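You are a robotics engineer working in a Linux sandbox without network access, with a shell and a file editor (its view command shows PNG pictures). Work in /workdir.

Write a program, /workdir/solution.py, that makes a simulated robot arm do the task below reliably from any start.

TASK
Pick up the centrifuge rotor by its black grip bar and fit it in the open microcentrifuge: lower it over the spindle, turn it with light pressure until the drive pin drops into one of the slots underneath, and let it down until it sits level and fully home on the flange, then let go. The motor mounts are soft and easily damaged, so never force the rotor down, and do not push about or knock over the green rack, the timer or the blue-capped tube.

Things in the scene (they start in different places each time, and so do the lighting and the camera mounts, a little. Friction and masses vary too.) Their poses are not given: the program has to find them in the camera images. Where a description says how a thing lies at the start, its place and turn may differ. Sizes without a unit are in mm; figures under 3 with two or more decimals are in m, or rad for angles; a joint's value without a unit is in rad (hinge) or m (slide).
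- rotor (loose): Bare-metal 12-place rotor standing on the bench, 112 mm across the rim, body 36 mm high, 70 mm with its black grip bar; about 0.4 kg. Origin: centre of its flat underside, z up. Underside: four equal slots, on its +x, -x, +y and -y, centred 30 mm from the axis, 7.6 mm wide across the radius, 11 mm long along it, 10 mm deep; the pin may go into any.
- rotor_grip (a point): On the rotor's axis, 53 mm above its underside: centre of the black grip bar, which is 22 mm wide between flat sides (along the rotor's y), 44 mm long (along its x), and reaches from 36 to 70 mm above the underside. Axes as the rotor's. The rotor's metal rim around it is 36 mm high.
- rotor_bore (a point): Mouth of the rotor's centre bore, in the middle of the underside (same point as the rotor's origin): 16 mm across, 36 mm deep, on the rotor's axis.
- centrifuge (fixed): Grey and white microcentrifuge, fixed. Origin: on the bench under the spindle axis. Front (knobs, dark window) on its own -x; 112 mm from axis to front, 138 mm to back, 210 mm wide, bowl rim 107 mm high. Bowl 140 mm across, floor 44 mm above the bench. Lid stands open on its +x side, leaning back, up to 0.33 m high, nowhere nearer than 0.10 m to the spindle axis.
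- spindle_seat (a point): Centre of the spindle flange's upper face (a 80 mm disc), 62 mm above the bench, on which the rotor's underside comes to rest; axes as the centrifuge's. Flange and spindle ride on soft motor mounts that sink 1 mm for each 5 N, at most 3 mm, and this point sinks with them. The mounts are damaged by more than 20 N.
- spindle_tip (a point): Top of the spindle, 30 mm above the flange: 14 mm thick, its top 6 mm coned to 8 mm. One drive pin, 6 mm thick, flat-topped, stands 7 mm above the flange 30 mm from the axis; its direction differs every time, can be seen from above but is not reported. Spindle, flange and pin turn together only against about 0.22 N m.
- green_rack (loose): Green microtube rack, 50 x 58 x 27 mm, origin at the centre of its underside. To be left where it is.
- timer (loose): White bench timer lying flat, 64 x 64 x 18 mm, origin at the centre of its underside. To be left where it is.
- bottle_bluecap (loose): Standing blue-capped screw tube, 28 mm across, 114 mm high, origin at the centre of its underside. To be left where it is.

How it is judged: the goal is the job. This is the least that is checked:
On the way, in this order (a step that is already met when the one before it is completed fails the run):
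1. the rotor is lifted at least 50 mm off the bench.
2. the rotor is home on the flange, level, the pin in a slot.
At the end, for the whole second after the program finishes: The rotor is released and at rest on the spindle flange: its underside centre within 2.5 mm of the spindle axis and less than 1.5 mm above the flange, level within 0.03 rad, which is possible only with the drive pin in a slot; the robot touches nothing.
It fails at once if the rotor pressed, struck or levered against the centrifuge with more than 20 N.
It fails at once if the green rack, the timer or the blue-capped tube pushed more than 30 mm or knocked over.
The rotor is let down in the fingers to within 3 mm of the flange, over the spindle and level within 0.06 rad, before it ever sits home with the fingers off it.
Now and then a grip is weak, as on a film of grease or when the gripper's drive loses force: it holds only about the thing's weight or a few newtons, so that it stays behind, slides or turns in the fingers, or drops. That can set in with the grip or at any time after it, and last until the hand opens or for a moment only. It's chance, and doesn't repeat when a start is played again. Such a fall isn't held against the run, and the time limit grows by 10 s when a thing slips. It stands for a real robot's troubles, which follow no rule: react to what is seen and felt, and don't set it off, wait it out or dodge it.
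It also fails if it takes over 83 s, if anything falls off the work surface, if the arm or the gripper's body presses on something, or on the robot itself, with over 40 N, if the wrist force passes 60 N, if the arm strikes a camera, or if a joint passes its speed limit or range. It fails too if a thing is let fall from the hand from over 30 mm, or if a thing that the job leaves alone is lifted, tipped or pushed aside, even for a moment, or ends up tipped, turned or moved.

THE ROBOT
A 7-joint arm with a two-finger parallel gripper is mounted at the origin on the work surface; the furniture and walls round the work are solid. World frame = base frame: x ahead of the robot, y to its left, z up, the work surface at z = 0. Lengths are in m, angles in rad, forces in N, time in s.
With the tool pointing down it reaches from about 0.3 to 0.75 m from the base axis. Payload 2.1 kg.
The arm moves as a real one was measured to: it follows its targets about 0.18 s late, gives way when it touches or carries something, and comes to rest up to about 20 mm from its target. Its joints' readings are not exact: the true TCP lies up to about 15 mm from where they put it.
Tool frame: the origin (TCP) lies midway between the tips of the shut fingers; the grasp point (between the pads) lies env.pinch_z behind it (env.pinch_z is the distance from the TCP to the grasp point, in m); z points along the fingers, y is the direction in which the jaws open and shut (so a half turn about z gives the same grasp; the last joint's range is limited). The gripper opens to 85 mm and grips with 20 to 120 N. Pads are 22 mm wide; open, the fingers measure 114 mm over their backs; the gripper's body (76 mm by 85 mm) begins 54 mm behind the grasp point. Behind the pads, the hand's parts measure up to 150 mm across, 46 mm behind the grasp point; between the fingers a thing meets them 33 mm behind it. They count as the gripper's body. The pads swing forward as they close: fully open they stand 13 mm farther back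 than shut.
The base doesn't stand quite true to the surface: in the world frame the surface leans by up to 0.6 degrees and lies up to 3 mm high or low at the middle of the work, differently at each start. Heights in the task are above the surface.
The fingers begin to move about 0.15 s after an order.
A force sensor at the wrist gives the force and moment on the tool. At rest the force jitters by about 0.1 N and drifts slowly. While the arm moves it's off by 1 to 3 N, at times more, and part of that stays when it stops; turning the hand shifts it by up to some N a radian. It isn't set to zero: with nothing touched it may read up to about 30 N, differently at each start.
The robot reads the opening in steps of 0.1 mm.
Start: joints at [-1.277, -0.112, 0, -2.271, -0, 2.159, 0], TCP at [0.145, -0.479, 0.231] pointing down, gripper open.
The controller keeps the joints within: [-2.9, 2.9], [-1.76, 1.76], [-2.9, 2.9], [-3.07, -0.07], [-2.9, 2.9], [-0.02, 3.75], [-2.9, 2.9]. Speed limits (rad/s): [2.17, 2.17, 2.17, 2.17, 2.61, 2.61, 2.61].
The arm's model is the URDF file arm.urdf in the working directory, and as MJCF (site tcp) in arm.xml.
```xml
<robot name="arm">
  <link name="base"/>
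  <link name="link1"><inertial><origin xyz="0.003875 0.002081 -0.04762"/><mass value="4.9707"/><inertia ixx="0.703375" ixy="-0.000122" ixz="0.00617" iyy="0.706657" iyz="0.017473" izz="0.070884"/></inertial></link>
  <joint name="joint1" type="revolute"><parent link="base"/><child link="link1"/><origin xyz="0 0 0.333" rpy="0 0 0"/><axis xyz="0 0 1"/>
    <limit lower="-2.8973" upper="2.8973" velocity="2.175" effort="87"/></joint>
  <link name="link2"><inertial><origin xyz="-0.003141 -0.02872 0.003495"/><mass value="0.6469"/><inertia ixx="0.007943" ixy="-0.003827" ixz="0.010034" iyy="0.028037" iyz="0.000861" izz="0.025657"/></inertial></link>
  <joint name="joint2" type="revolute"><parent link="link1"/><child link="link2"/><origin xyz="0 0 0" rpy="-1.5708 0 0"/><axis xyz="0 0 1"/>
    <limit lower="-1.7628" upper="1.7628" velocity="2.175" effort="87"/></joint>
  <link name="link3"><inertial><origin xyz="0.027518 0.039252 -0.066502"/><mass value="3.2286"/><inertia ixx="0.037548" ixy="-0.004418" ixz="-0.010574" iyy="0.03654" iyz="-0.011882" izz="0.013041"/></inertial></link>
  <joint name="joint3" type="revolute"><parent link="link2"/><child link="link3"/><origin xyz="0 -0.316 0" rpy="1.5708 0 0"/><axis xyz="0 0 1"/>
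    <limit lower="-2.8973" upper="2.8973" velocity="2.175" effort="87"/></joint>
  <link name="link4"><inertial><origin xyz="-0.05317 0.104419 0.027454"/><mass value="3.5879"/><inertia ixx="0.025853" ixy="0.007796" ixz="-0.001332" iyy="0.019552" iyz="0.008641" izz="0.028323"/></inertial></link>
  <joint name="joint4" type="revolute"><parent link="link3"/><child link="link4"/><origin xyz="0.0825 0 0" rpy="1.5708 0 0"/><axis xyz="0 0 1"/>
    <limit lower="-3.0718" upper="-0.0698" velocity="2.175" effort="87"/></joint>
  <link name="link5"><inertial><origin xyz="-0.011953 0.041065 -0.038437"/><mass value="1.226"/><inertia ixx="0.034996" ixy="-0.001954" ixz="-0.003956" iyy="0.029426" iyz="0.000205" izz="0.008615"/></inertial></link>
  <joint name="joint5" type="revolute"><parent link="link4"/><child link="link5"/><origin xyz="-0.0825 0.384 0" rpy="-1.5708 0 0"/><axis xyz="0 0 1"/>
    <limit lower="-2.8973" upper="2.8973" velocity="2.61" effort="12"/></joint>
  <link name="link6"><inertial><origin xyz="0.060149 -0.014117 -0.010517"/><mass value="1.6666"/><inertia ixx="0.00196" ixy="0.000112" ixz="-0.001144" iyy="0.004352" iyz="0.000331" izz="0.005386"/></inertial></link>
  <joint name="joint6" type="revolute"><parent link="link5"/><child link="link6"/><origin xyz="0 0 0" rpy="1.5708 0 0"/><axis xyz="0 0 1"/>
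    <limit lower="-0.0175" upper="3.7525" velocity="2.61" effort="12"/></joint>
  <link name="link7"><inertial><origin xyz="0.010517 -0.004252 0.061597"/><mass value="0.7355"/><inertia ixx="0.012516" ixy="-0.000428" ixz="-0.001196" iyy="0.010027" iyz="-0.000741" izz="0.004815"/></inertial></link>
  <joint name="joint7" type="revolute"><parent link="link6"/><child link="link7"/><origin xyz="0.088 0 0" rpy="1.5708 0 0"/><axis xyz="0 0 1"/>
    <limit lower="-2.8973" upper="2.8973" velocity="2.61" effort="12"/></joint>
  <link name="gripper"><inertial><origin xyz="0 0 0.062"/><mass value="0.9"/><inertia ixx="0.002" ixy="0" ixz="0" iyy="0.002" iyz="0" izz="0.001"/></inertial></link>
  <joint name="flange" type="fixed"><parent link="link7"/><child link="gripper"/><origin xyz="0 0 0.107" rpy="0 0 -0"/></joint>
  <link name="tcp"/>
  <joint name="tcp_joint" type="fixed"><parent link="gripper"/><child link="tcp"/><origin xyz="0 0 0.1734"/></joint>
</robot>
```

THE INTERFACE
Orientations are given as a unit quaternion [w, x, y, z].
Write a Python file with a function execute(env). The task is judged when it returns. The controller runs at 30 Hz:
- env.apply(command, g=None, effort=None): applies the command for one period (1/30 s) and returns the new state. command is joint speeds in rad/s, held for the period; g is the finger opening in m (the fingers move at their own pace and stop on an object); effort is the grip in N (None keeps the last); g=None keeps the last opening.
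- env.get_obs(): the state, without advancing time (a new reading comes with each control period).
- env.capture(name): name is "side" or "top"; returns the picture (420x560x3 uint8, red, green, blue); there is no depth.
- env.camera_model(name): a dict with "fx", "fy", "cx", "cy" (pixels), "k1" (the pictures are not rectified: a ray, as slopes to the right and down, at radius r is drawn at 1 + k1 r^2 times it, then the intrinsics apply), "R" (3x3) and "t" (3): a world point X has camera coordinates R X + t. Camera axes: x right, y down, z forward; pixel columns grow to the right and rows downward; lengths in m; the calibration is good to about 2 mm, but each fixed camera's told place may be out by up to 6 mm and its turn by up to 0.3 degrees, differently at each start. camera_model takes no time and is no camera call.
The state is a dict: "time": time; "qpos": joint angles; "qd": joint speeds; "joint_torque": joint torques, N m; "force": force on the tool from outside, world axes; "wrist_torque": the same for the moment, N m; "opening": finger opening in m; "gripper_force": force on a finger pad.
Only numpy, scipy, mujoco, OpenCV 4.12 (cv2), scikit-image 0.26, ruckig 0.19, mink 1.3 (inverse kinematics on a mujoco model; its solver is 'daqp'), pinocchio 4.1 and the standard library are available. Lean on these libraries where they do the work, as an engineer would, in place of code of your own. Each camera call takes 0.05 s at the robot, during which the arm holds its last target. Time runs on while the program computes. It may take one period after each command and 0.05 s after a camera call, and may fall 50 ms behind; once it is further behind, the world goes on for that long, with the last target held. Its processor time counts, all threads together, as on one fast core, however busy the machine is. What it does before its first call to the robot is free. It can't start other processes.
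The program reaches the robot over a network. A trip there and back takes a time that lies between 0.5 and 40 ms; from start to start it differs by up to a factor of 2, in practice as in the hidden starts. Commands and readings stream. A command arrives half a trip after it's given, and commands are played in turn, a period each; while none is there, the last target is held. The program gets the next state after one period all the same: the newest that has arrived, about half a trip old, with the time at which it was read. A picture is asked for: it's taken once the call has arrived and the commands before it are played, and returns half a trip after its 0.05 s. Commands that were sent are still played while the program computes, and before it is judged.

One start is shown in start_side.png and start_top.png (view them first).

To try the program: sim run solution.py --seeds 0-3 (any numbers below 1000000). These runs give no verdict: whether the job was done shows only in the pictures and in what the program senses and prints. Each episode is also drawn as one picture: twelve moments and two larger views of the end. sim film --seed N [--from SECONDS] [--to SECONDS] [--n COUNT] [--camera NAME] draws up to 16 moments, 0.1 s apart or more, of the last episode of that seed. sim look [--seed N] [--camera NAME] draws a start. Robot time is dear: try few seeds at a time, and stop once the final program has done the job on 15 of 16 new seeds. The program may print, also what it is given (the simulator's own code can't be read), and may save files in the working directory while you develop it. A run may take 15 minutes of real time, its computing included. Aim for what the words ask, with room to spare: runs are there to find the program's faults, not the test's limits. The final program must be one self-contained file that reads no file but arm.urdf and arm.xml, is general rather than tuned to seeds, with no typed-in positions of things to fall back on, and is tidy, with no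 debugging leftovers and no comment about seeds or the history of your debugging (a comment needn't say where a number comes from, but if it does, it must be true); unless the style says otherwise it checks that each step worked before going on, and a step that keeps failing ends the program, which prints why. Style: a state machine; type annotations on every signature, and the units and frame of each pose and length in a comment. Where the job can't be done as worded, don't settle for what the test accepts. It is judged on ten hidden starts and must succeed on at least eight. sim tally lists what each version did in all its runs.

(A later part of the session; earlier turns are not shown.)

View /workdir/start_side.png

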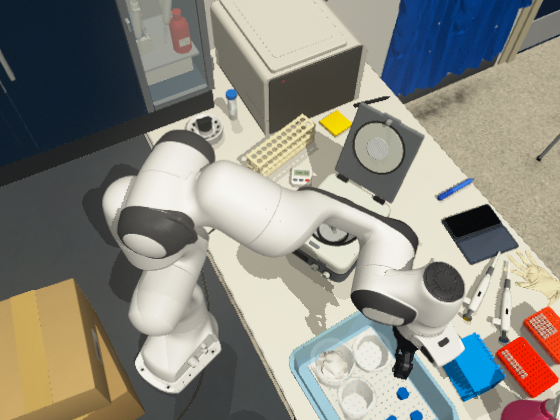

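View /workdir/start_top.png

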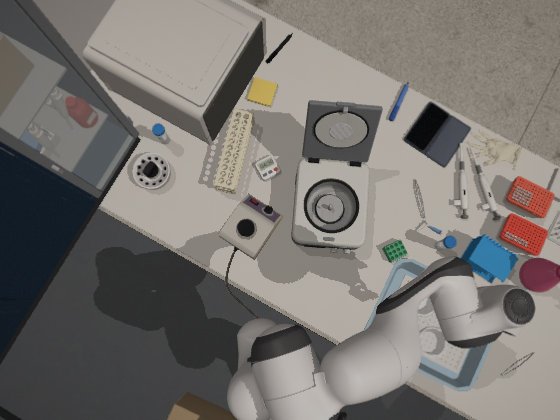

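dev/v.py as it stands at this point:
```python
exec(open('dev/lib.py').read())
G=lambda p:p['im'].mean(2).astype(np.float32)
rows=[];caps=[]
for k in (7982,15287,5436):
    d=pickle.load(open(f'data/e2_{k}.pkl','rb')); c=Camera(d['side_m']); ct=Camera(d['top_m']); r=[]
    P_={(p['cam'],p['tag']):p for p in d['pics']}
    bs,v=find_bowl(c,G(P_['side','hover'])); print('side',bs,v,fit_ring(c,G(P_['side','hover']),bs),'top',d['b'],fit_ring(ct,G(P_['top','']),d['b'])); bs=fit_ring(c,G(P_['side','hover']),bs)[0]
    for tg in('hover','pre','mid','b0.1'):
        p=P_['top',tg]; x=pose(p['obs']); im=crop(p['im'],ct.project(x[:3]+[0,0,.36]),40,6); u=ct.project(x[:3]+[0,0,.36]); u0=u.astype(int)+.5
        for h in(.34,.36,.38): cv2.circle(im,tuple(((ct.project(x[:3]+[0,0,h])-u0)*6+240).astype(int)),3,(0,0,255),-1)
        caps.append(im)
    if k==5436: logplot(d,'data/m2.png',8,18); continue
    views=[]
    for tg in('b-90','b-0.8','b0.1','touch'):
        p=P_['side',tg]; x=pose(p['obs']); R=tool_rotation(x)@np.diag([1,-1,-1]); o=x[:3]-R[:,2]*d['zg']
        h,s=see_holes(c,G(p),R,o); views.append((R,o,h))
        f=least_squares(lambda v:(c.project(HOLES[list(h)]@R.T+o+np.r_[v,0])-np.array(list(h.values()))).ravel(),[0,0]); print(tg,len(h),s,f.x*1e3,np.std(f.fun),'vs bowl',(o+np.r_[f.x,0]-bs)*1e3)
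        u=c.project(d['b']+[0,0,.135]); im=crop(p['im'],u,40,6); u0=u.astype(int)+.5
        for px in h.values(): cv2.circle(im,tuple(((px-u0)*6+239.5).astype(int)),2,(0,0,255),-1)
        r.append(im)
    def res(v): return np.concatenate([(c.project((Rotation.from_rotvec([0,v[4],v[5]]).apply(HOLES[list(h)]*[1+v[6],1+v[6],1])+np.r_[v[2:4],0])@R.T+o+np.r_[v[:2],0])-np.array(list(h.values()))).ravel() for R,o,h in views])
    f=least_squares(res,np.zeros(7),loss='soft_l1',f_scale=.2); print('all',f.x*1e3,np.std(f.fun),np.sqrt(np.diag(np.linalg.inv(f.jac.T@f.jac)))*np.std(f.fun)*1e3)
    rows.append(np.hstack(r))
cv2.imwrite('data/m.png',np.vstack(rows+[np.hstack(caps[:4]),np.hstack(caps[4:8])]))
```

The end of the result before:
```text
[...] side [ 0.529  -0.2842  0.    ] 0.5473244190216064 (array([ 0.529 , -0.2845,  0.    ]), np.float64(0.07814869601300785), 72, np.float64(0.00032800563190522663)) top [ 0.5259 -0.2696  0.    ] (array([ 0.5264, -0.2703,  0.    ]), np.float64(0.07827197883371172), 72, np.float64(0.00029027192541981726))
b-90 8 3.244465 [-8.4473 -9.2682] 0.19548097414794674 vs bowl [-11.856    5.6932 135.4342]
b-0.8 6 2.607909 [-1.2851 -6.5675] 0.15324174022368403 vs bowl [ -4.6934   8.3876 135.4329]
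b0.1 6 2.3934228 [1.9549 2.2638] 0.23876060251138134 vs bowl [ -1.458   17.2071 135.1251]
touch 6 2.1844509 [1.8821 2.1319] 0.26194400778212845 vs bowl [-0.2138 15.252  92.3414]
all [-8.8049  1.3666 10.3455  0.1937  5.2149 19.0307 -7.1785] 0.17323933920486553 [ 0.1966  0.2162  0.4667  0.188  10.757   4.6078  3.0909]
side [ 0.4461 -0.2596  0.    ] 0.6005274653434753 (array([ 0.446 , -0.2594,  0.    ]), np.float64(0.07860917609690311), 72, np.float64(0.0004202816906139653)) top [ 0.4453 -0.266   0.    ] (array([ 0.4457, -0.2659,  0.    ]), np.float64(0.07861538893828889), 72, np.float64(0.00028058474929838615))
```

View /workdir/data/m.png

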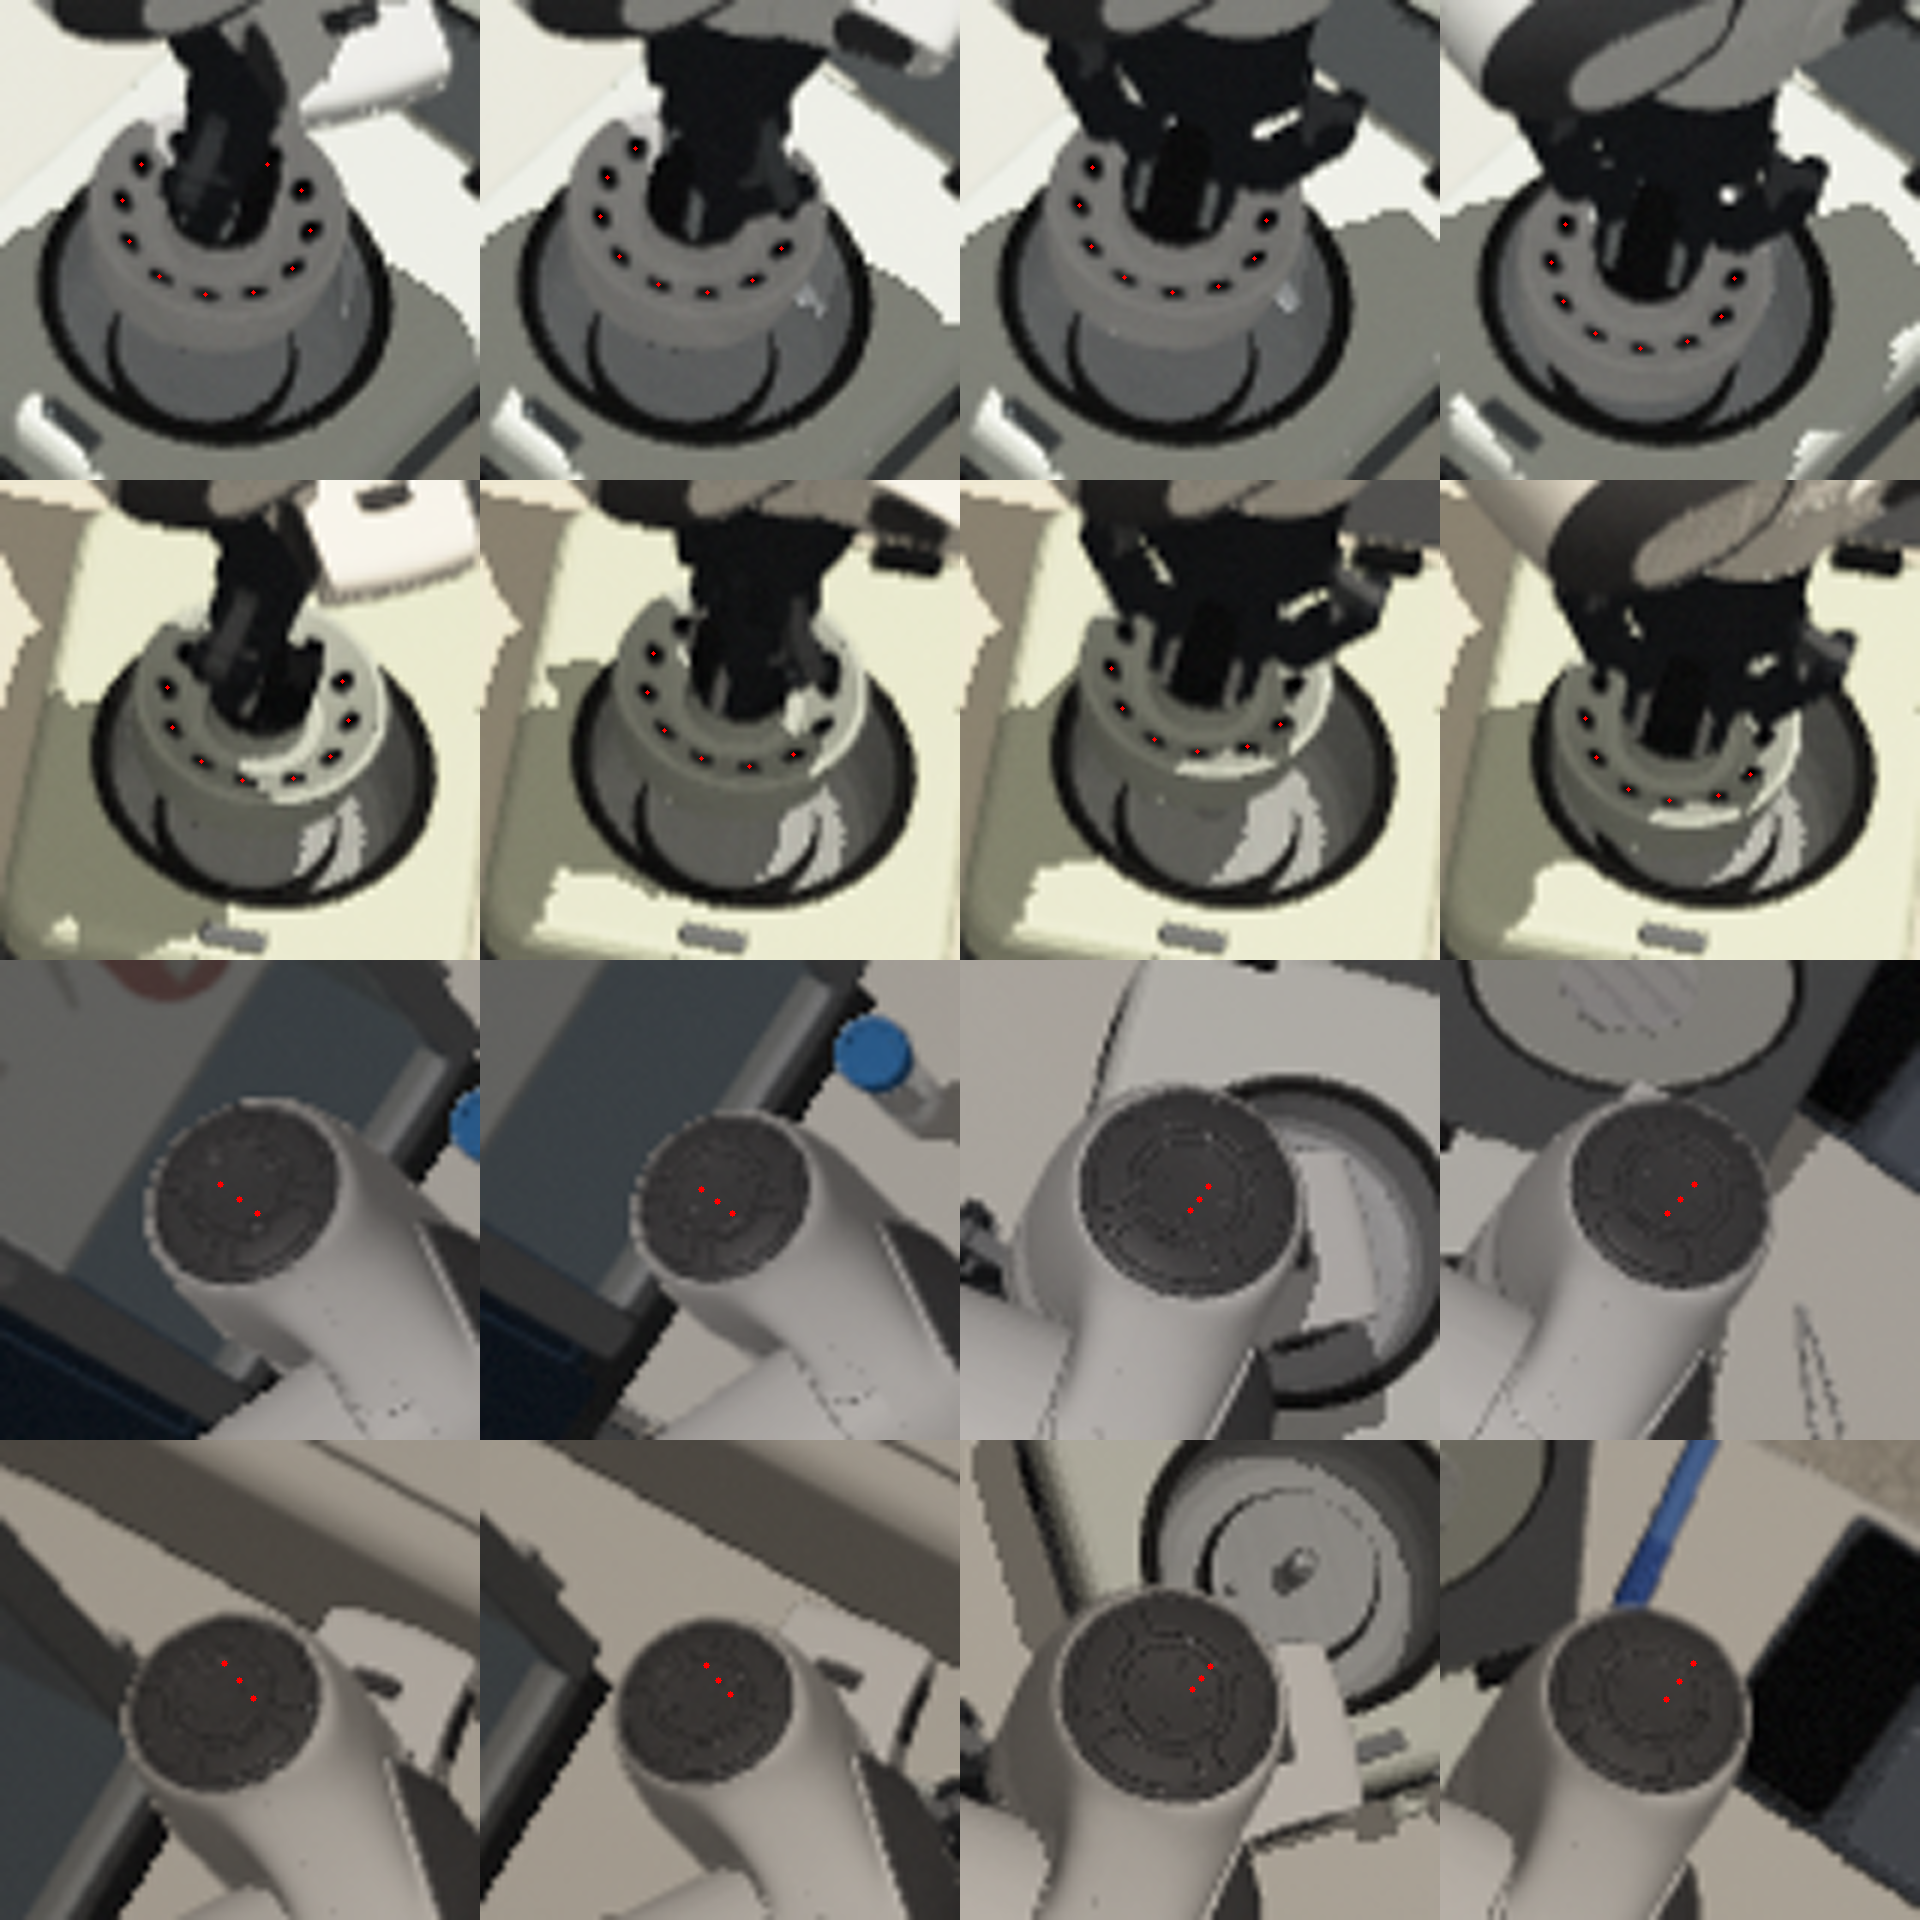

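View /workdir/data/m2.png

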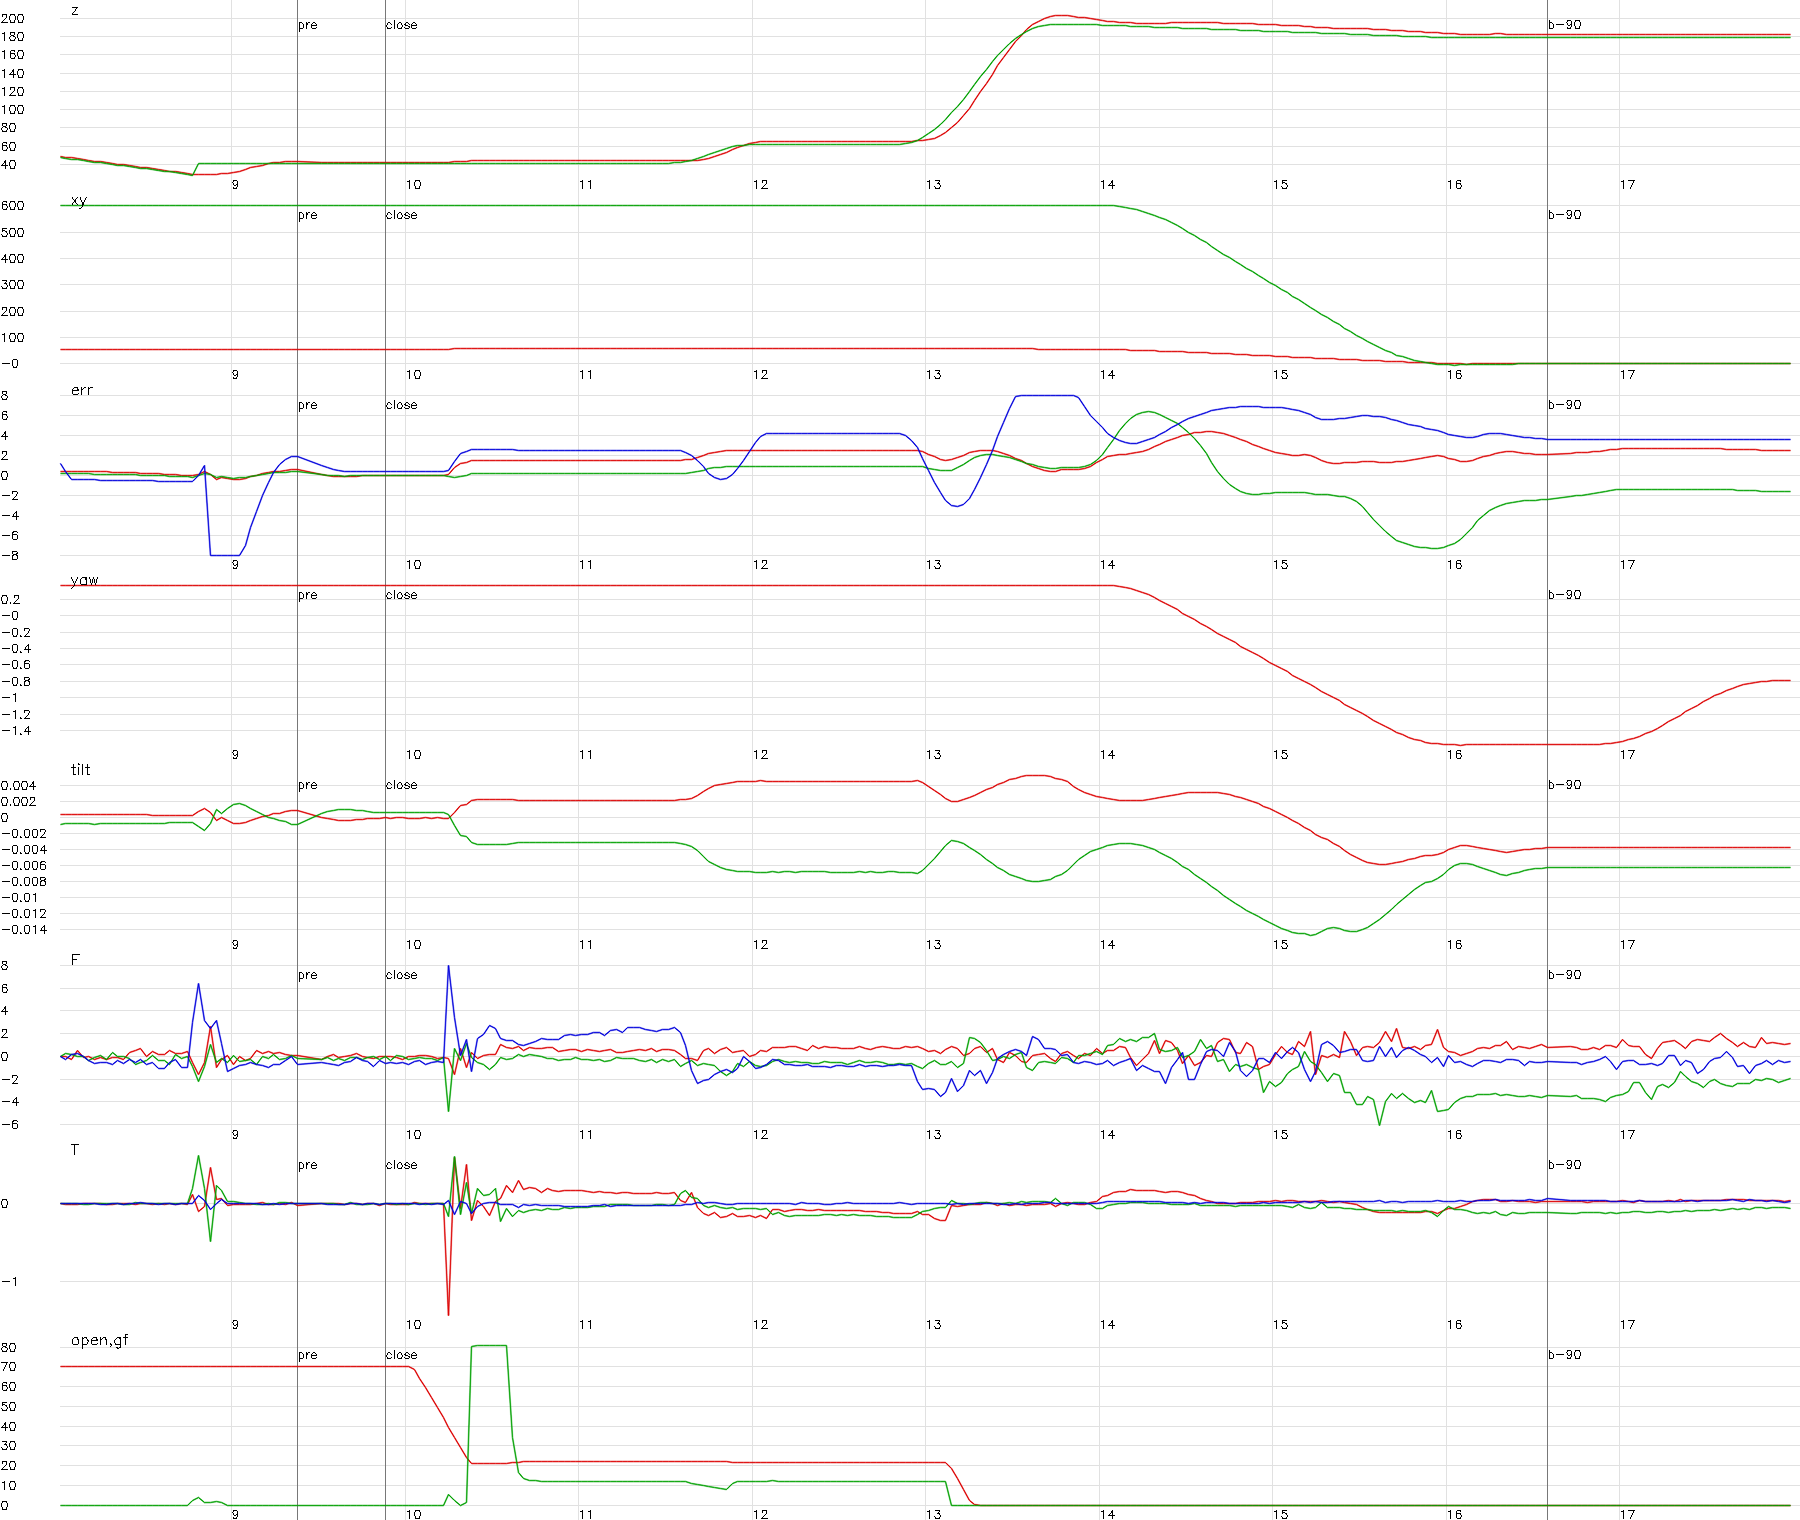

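```bash
cd /workdir; cat > dev/v.py <<'E'
exec(open('dev/lib.py').read())
G=lambda p:p['im'].mean(2).astype(np.float32)
S=[]
for k in (7982,15287,5436):
    d=pickle.load(open(f'data/e2_{k}.pkl','rb')); ct=Camera(d['top_m'])
    for p in d['pics']:
        if p['cam']=='top' and p['tag'] in('hover','pre','mid','b0.1'):
            pose(p['obs']); b=A.data.body('link6'); S.append((k,p['tag'],ct,np.log(G(p)+5),b.xpos.copy(),b.xmat.reshape(3,3).copy(),p['im']))
print(S[0][5])
def pts(v,r):
    a=np.arange(48)*np.pi/24; c=np.c_[r*v[4]*np.cos(a),0*a,r*np.sin(a)]; return Rotation.from_euler('z',v[2]).apply(c)+[v[0],v[1],0]
def sc(s,v,sh):
    _,_,c,g,o,R,_=s; return np.clip(c.sample(g,pts(v,v[3]+.002)@R.T+o+sh)-c.sample(g,pts(v,v[3]-.002)@R.T+o+sh),0,.7).mean(-1)
s_=np.arange(-.024,.025,.001); SH=np.stack(np.meshgrid(s_,s_,[0.]),-1).reshape(-1,1,3)
v=np.array([.088,.08,0,.037,1])
for it in range(4):
    sh=[SH[np.argmax(sc(s,v,SH))] for s in S]
    sh=[h+np.r_[minimize(lambda u:-sc(s,v,h+np.r_[u,0]*1e-3),[0,0],method='Nelder-Mead',options=dict(initial_simplex=[[0,0],[1,0],[0,1]])).x,0]*1e-3 for s,h in zip(S,sh)]
    r=minimize(lambda u:-sum(sc(s,np.r_[v[:2],u[0]/40,u[1]/1e3,u[2]/40],h) for s,h in zip(S,sh)),[v[2]*40,v[3]*1e3,v[4]*40],method='Powell'); v[2:]=r.x/[40,1e3,40]; print(v,r.fun/len(S))
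o=[]
for s,h in zip(S,sh):
    print(s[:2],h*1e3,sc(s,v,h)); P_=s[2].project(pts(v,v[3])@s[5].T+s[4]+h); u=P_.mean(0); im=crop(s[6],u,30,6)
    for px in P_: cv2.circle(im,tuple(((px-u.astype(int)-.5)*6+179.5).astype(int)),1,(0,0,255),-1)
    o.append(im)
hs=[]
for f in sorted(glob.glob('data/p0_*')):
    d=pickle.load(open(f,'rb')); c=Camera(d['top_m']); g=d['top'].mean(2).astype(np.float32); b=find_bowl(c,g)[0]
    s=np.arange(.18,-.18,-.001)[:360]; im=c.sample(g,b+np.stack(np.broadcast_arrays(s[:,None],s[None,:],.107),-1)); hs.append(cv2.cvtColor(im.astype(np.uint8),8))
cv2.imwrite('data/m.png',np.vstack([np.hstack(o[i:i+4]) for i in(0,4,8)]+[np.hstack(hs)]))
E
python3 dev/v.py
```

View /workdir/data/m.png

```text
[[ 0.9309 -0.0045 -0.3652]
 [-0.3652  0.0016 -0.9309]
 [ 0.0048  1.     -0.0001]]
[0.088  0.08   0.1337 0.0344 1.0597] -0.30619922
[0.088  0.08   0.1288 0.0335 1.0885] -0.36932793
[0.088  0.08   0.0871 0.0333 1.0958] -0.38037524
[0.088  0.08   0.0376 0.0332 1.0976] -0.38641033
(7982, 'mid') [[6.4616 1.2576 0.    ]] 0.47548214
(7982, 'hover') [[5.9935 2.0341 0.    ]] 0.3731513
(7982, 'pre') [[5.6932 1.492  0.    ]] 0.32944217
(7982, 'b0.1') [[5.7333 0.619  0.    ]] 0.43807015
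(15287, 'mid') [[-0.8012  7.9536  0.    ]] 0.4600574
(15287, 'hover') [[-2.325   7.6703  0.    ]] 0.3559972
(15287, 'pre') [[-3.5837  7.9183  0.    ]] 0.38699374
(15287, 'b0.1') [[-11.9769  14.2071   0.    ]] 0.35749713
(5436, 'mid') [[6.864  1.5509 0.    ]] 0.42348242
(5436, 'hover') [[6.6158 4.0297 0.    ]] 0.32896504
(5436, 'pre') [[6.2304 3.8167 0.    ]] 0.29842222
(5436, 'b0.1') [[7.0049 1.5015 0.    ]] 0.40936264
```

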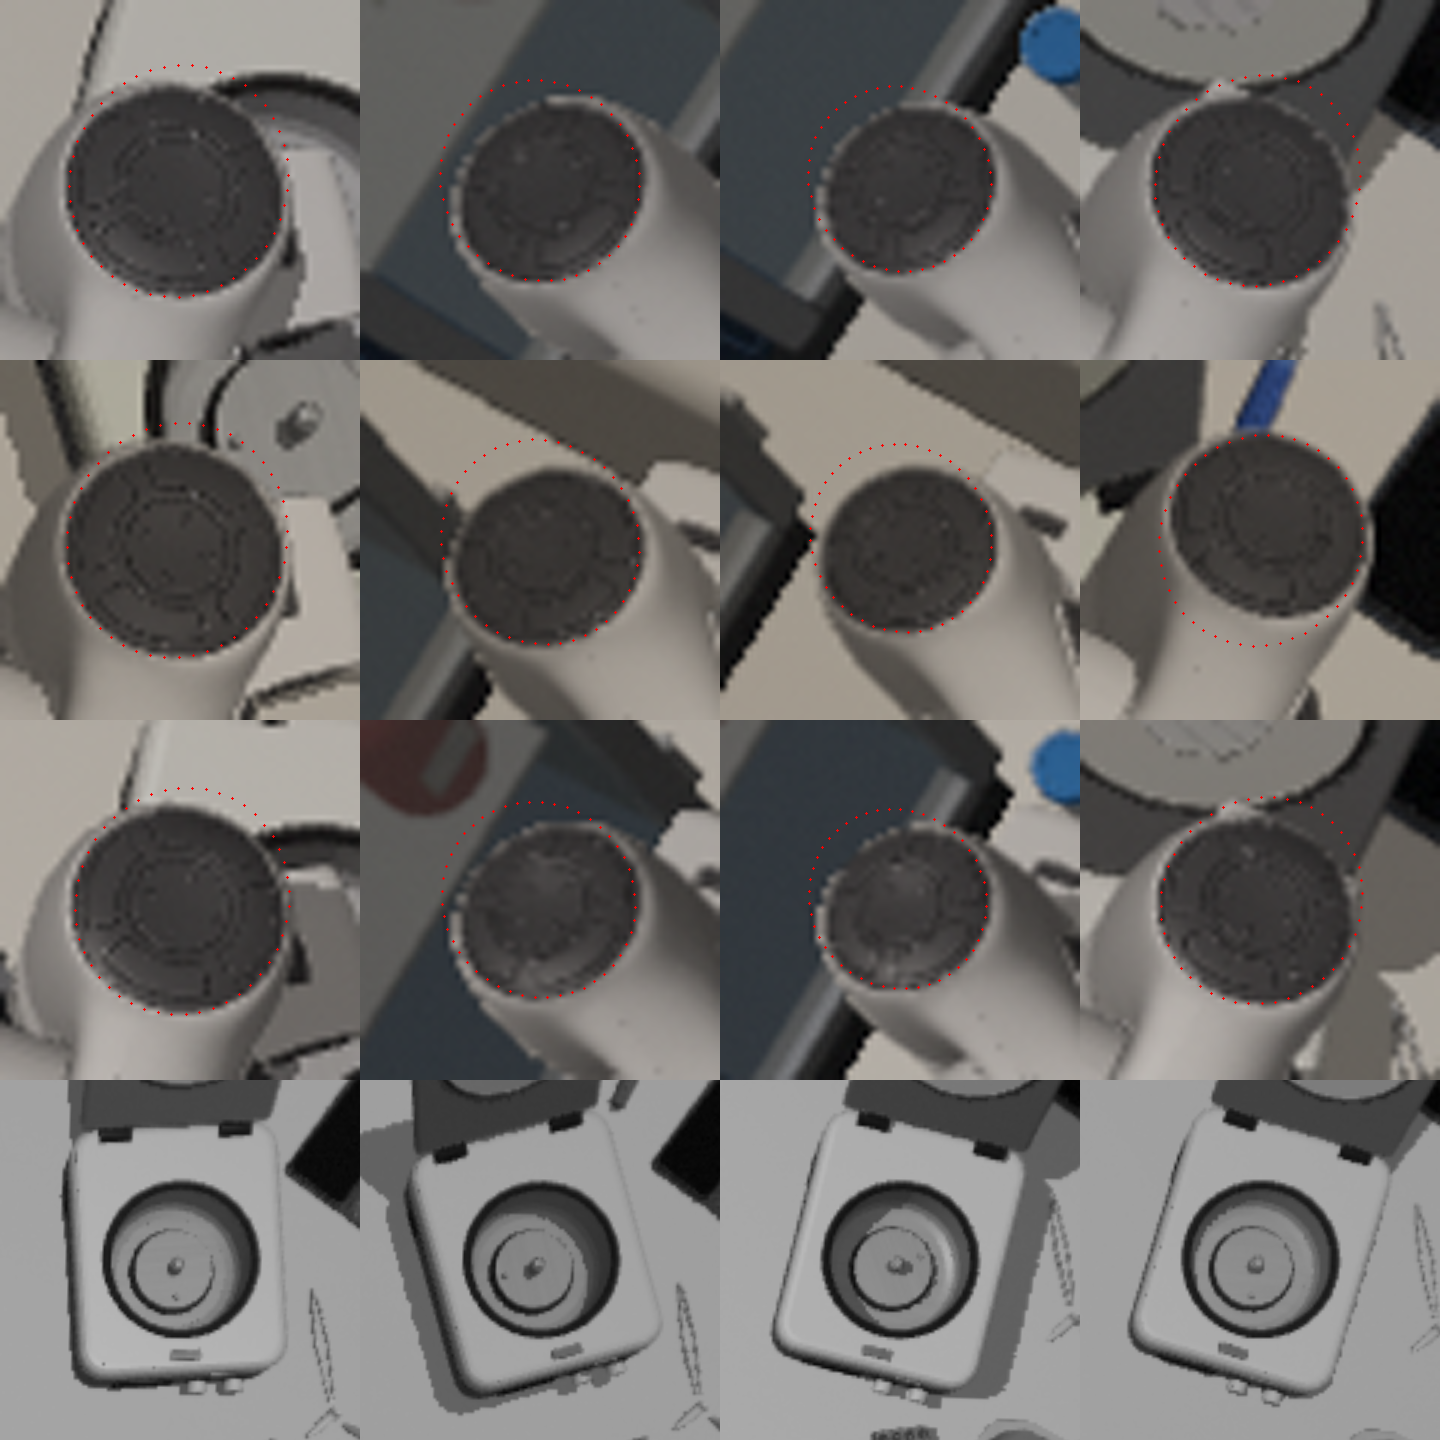

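```bash
cd /workdir; sed -i 's/v=np.array(\[.088,.08,0,.037,1\])/v=np.array([.088,.08,-.3,.035,1])/' dev/v.py; python3 dev/v.py
```

View /workdir/data/m.png

```text
[[ 0.9309 -0.0045 -0.3652]
 [-0.3652  0.0016 -0.9309]
 [ 0.0048  1.     -0.0001]]
[ 0.088   0.08   -0.3004  0.0329  1.0839] -0.6131124
[ 0.088   0.08   -0.3004  0.0329  1.0839] -0.6227895
[ 0.088   0.08   -0.3004  0.0329  1.0839] -0.62278956
[ 0.088   0.08   -0.3004  0.0329  1.0839] -0.62278956
(7982, 'mid') [[2.9943 2.6963 0.    ]] 0.67613
(7982, 'hover') [[ 1.5427 -2.0919  0.    ]] 0.6056567
(7982, 'pre') [[ 1.1522 -2.3809  0.    ]] 0.5901175
(7982, 'b0.1') [[1.4691 3.4677 0.    ]] 0.6171141
(15287, 'mid') [[-3.8767  9.5823  0.    ]] 0.6829838
(15287, 'hover') [[-7.7463  4.5218  0.    ]] 0.6644327
(15287, 'pre') [[-8.0101  5.0872  0.    ]] 0.6899109
(15287, 'b0.1') [[-6.4457 11.6488  0.    ]] 0.65641713
(5436, 'mid') [[3.794  3.0834 0.    ]] 0.647435
(5436, 'hover') [[ 1.2199 -0.1437  0.    ]] 0.5201246
(5436, 'pre') [[ 1.4069 -0.0722  0.    ]] 0.5198934
(5436, 'b0.1') [[3.6032 4.2008 0.    ]] 0.60325855
```

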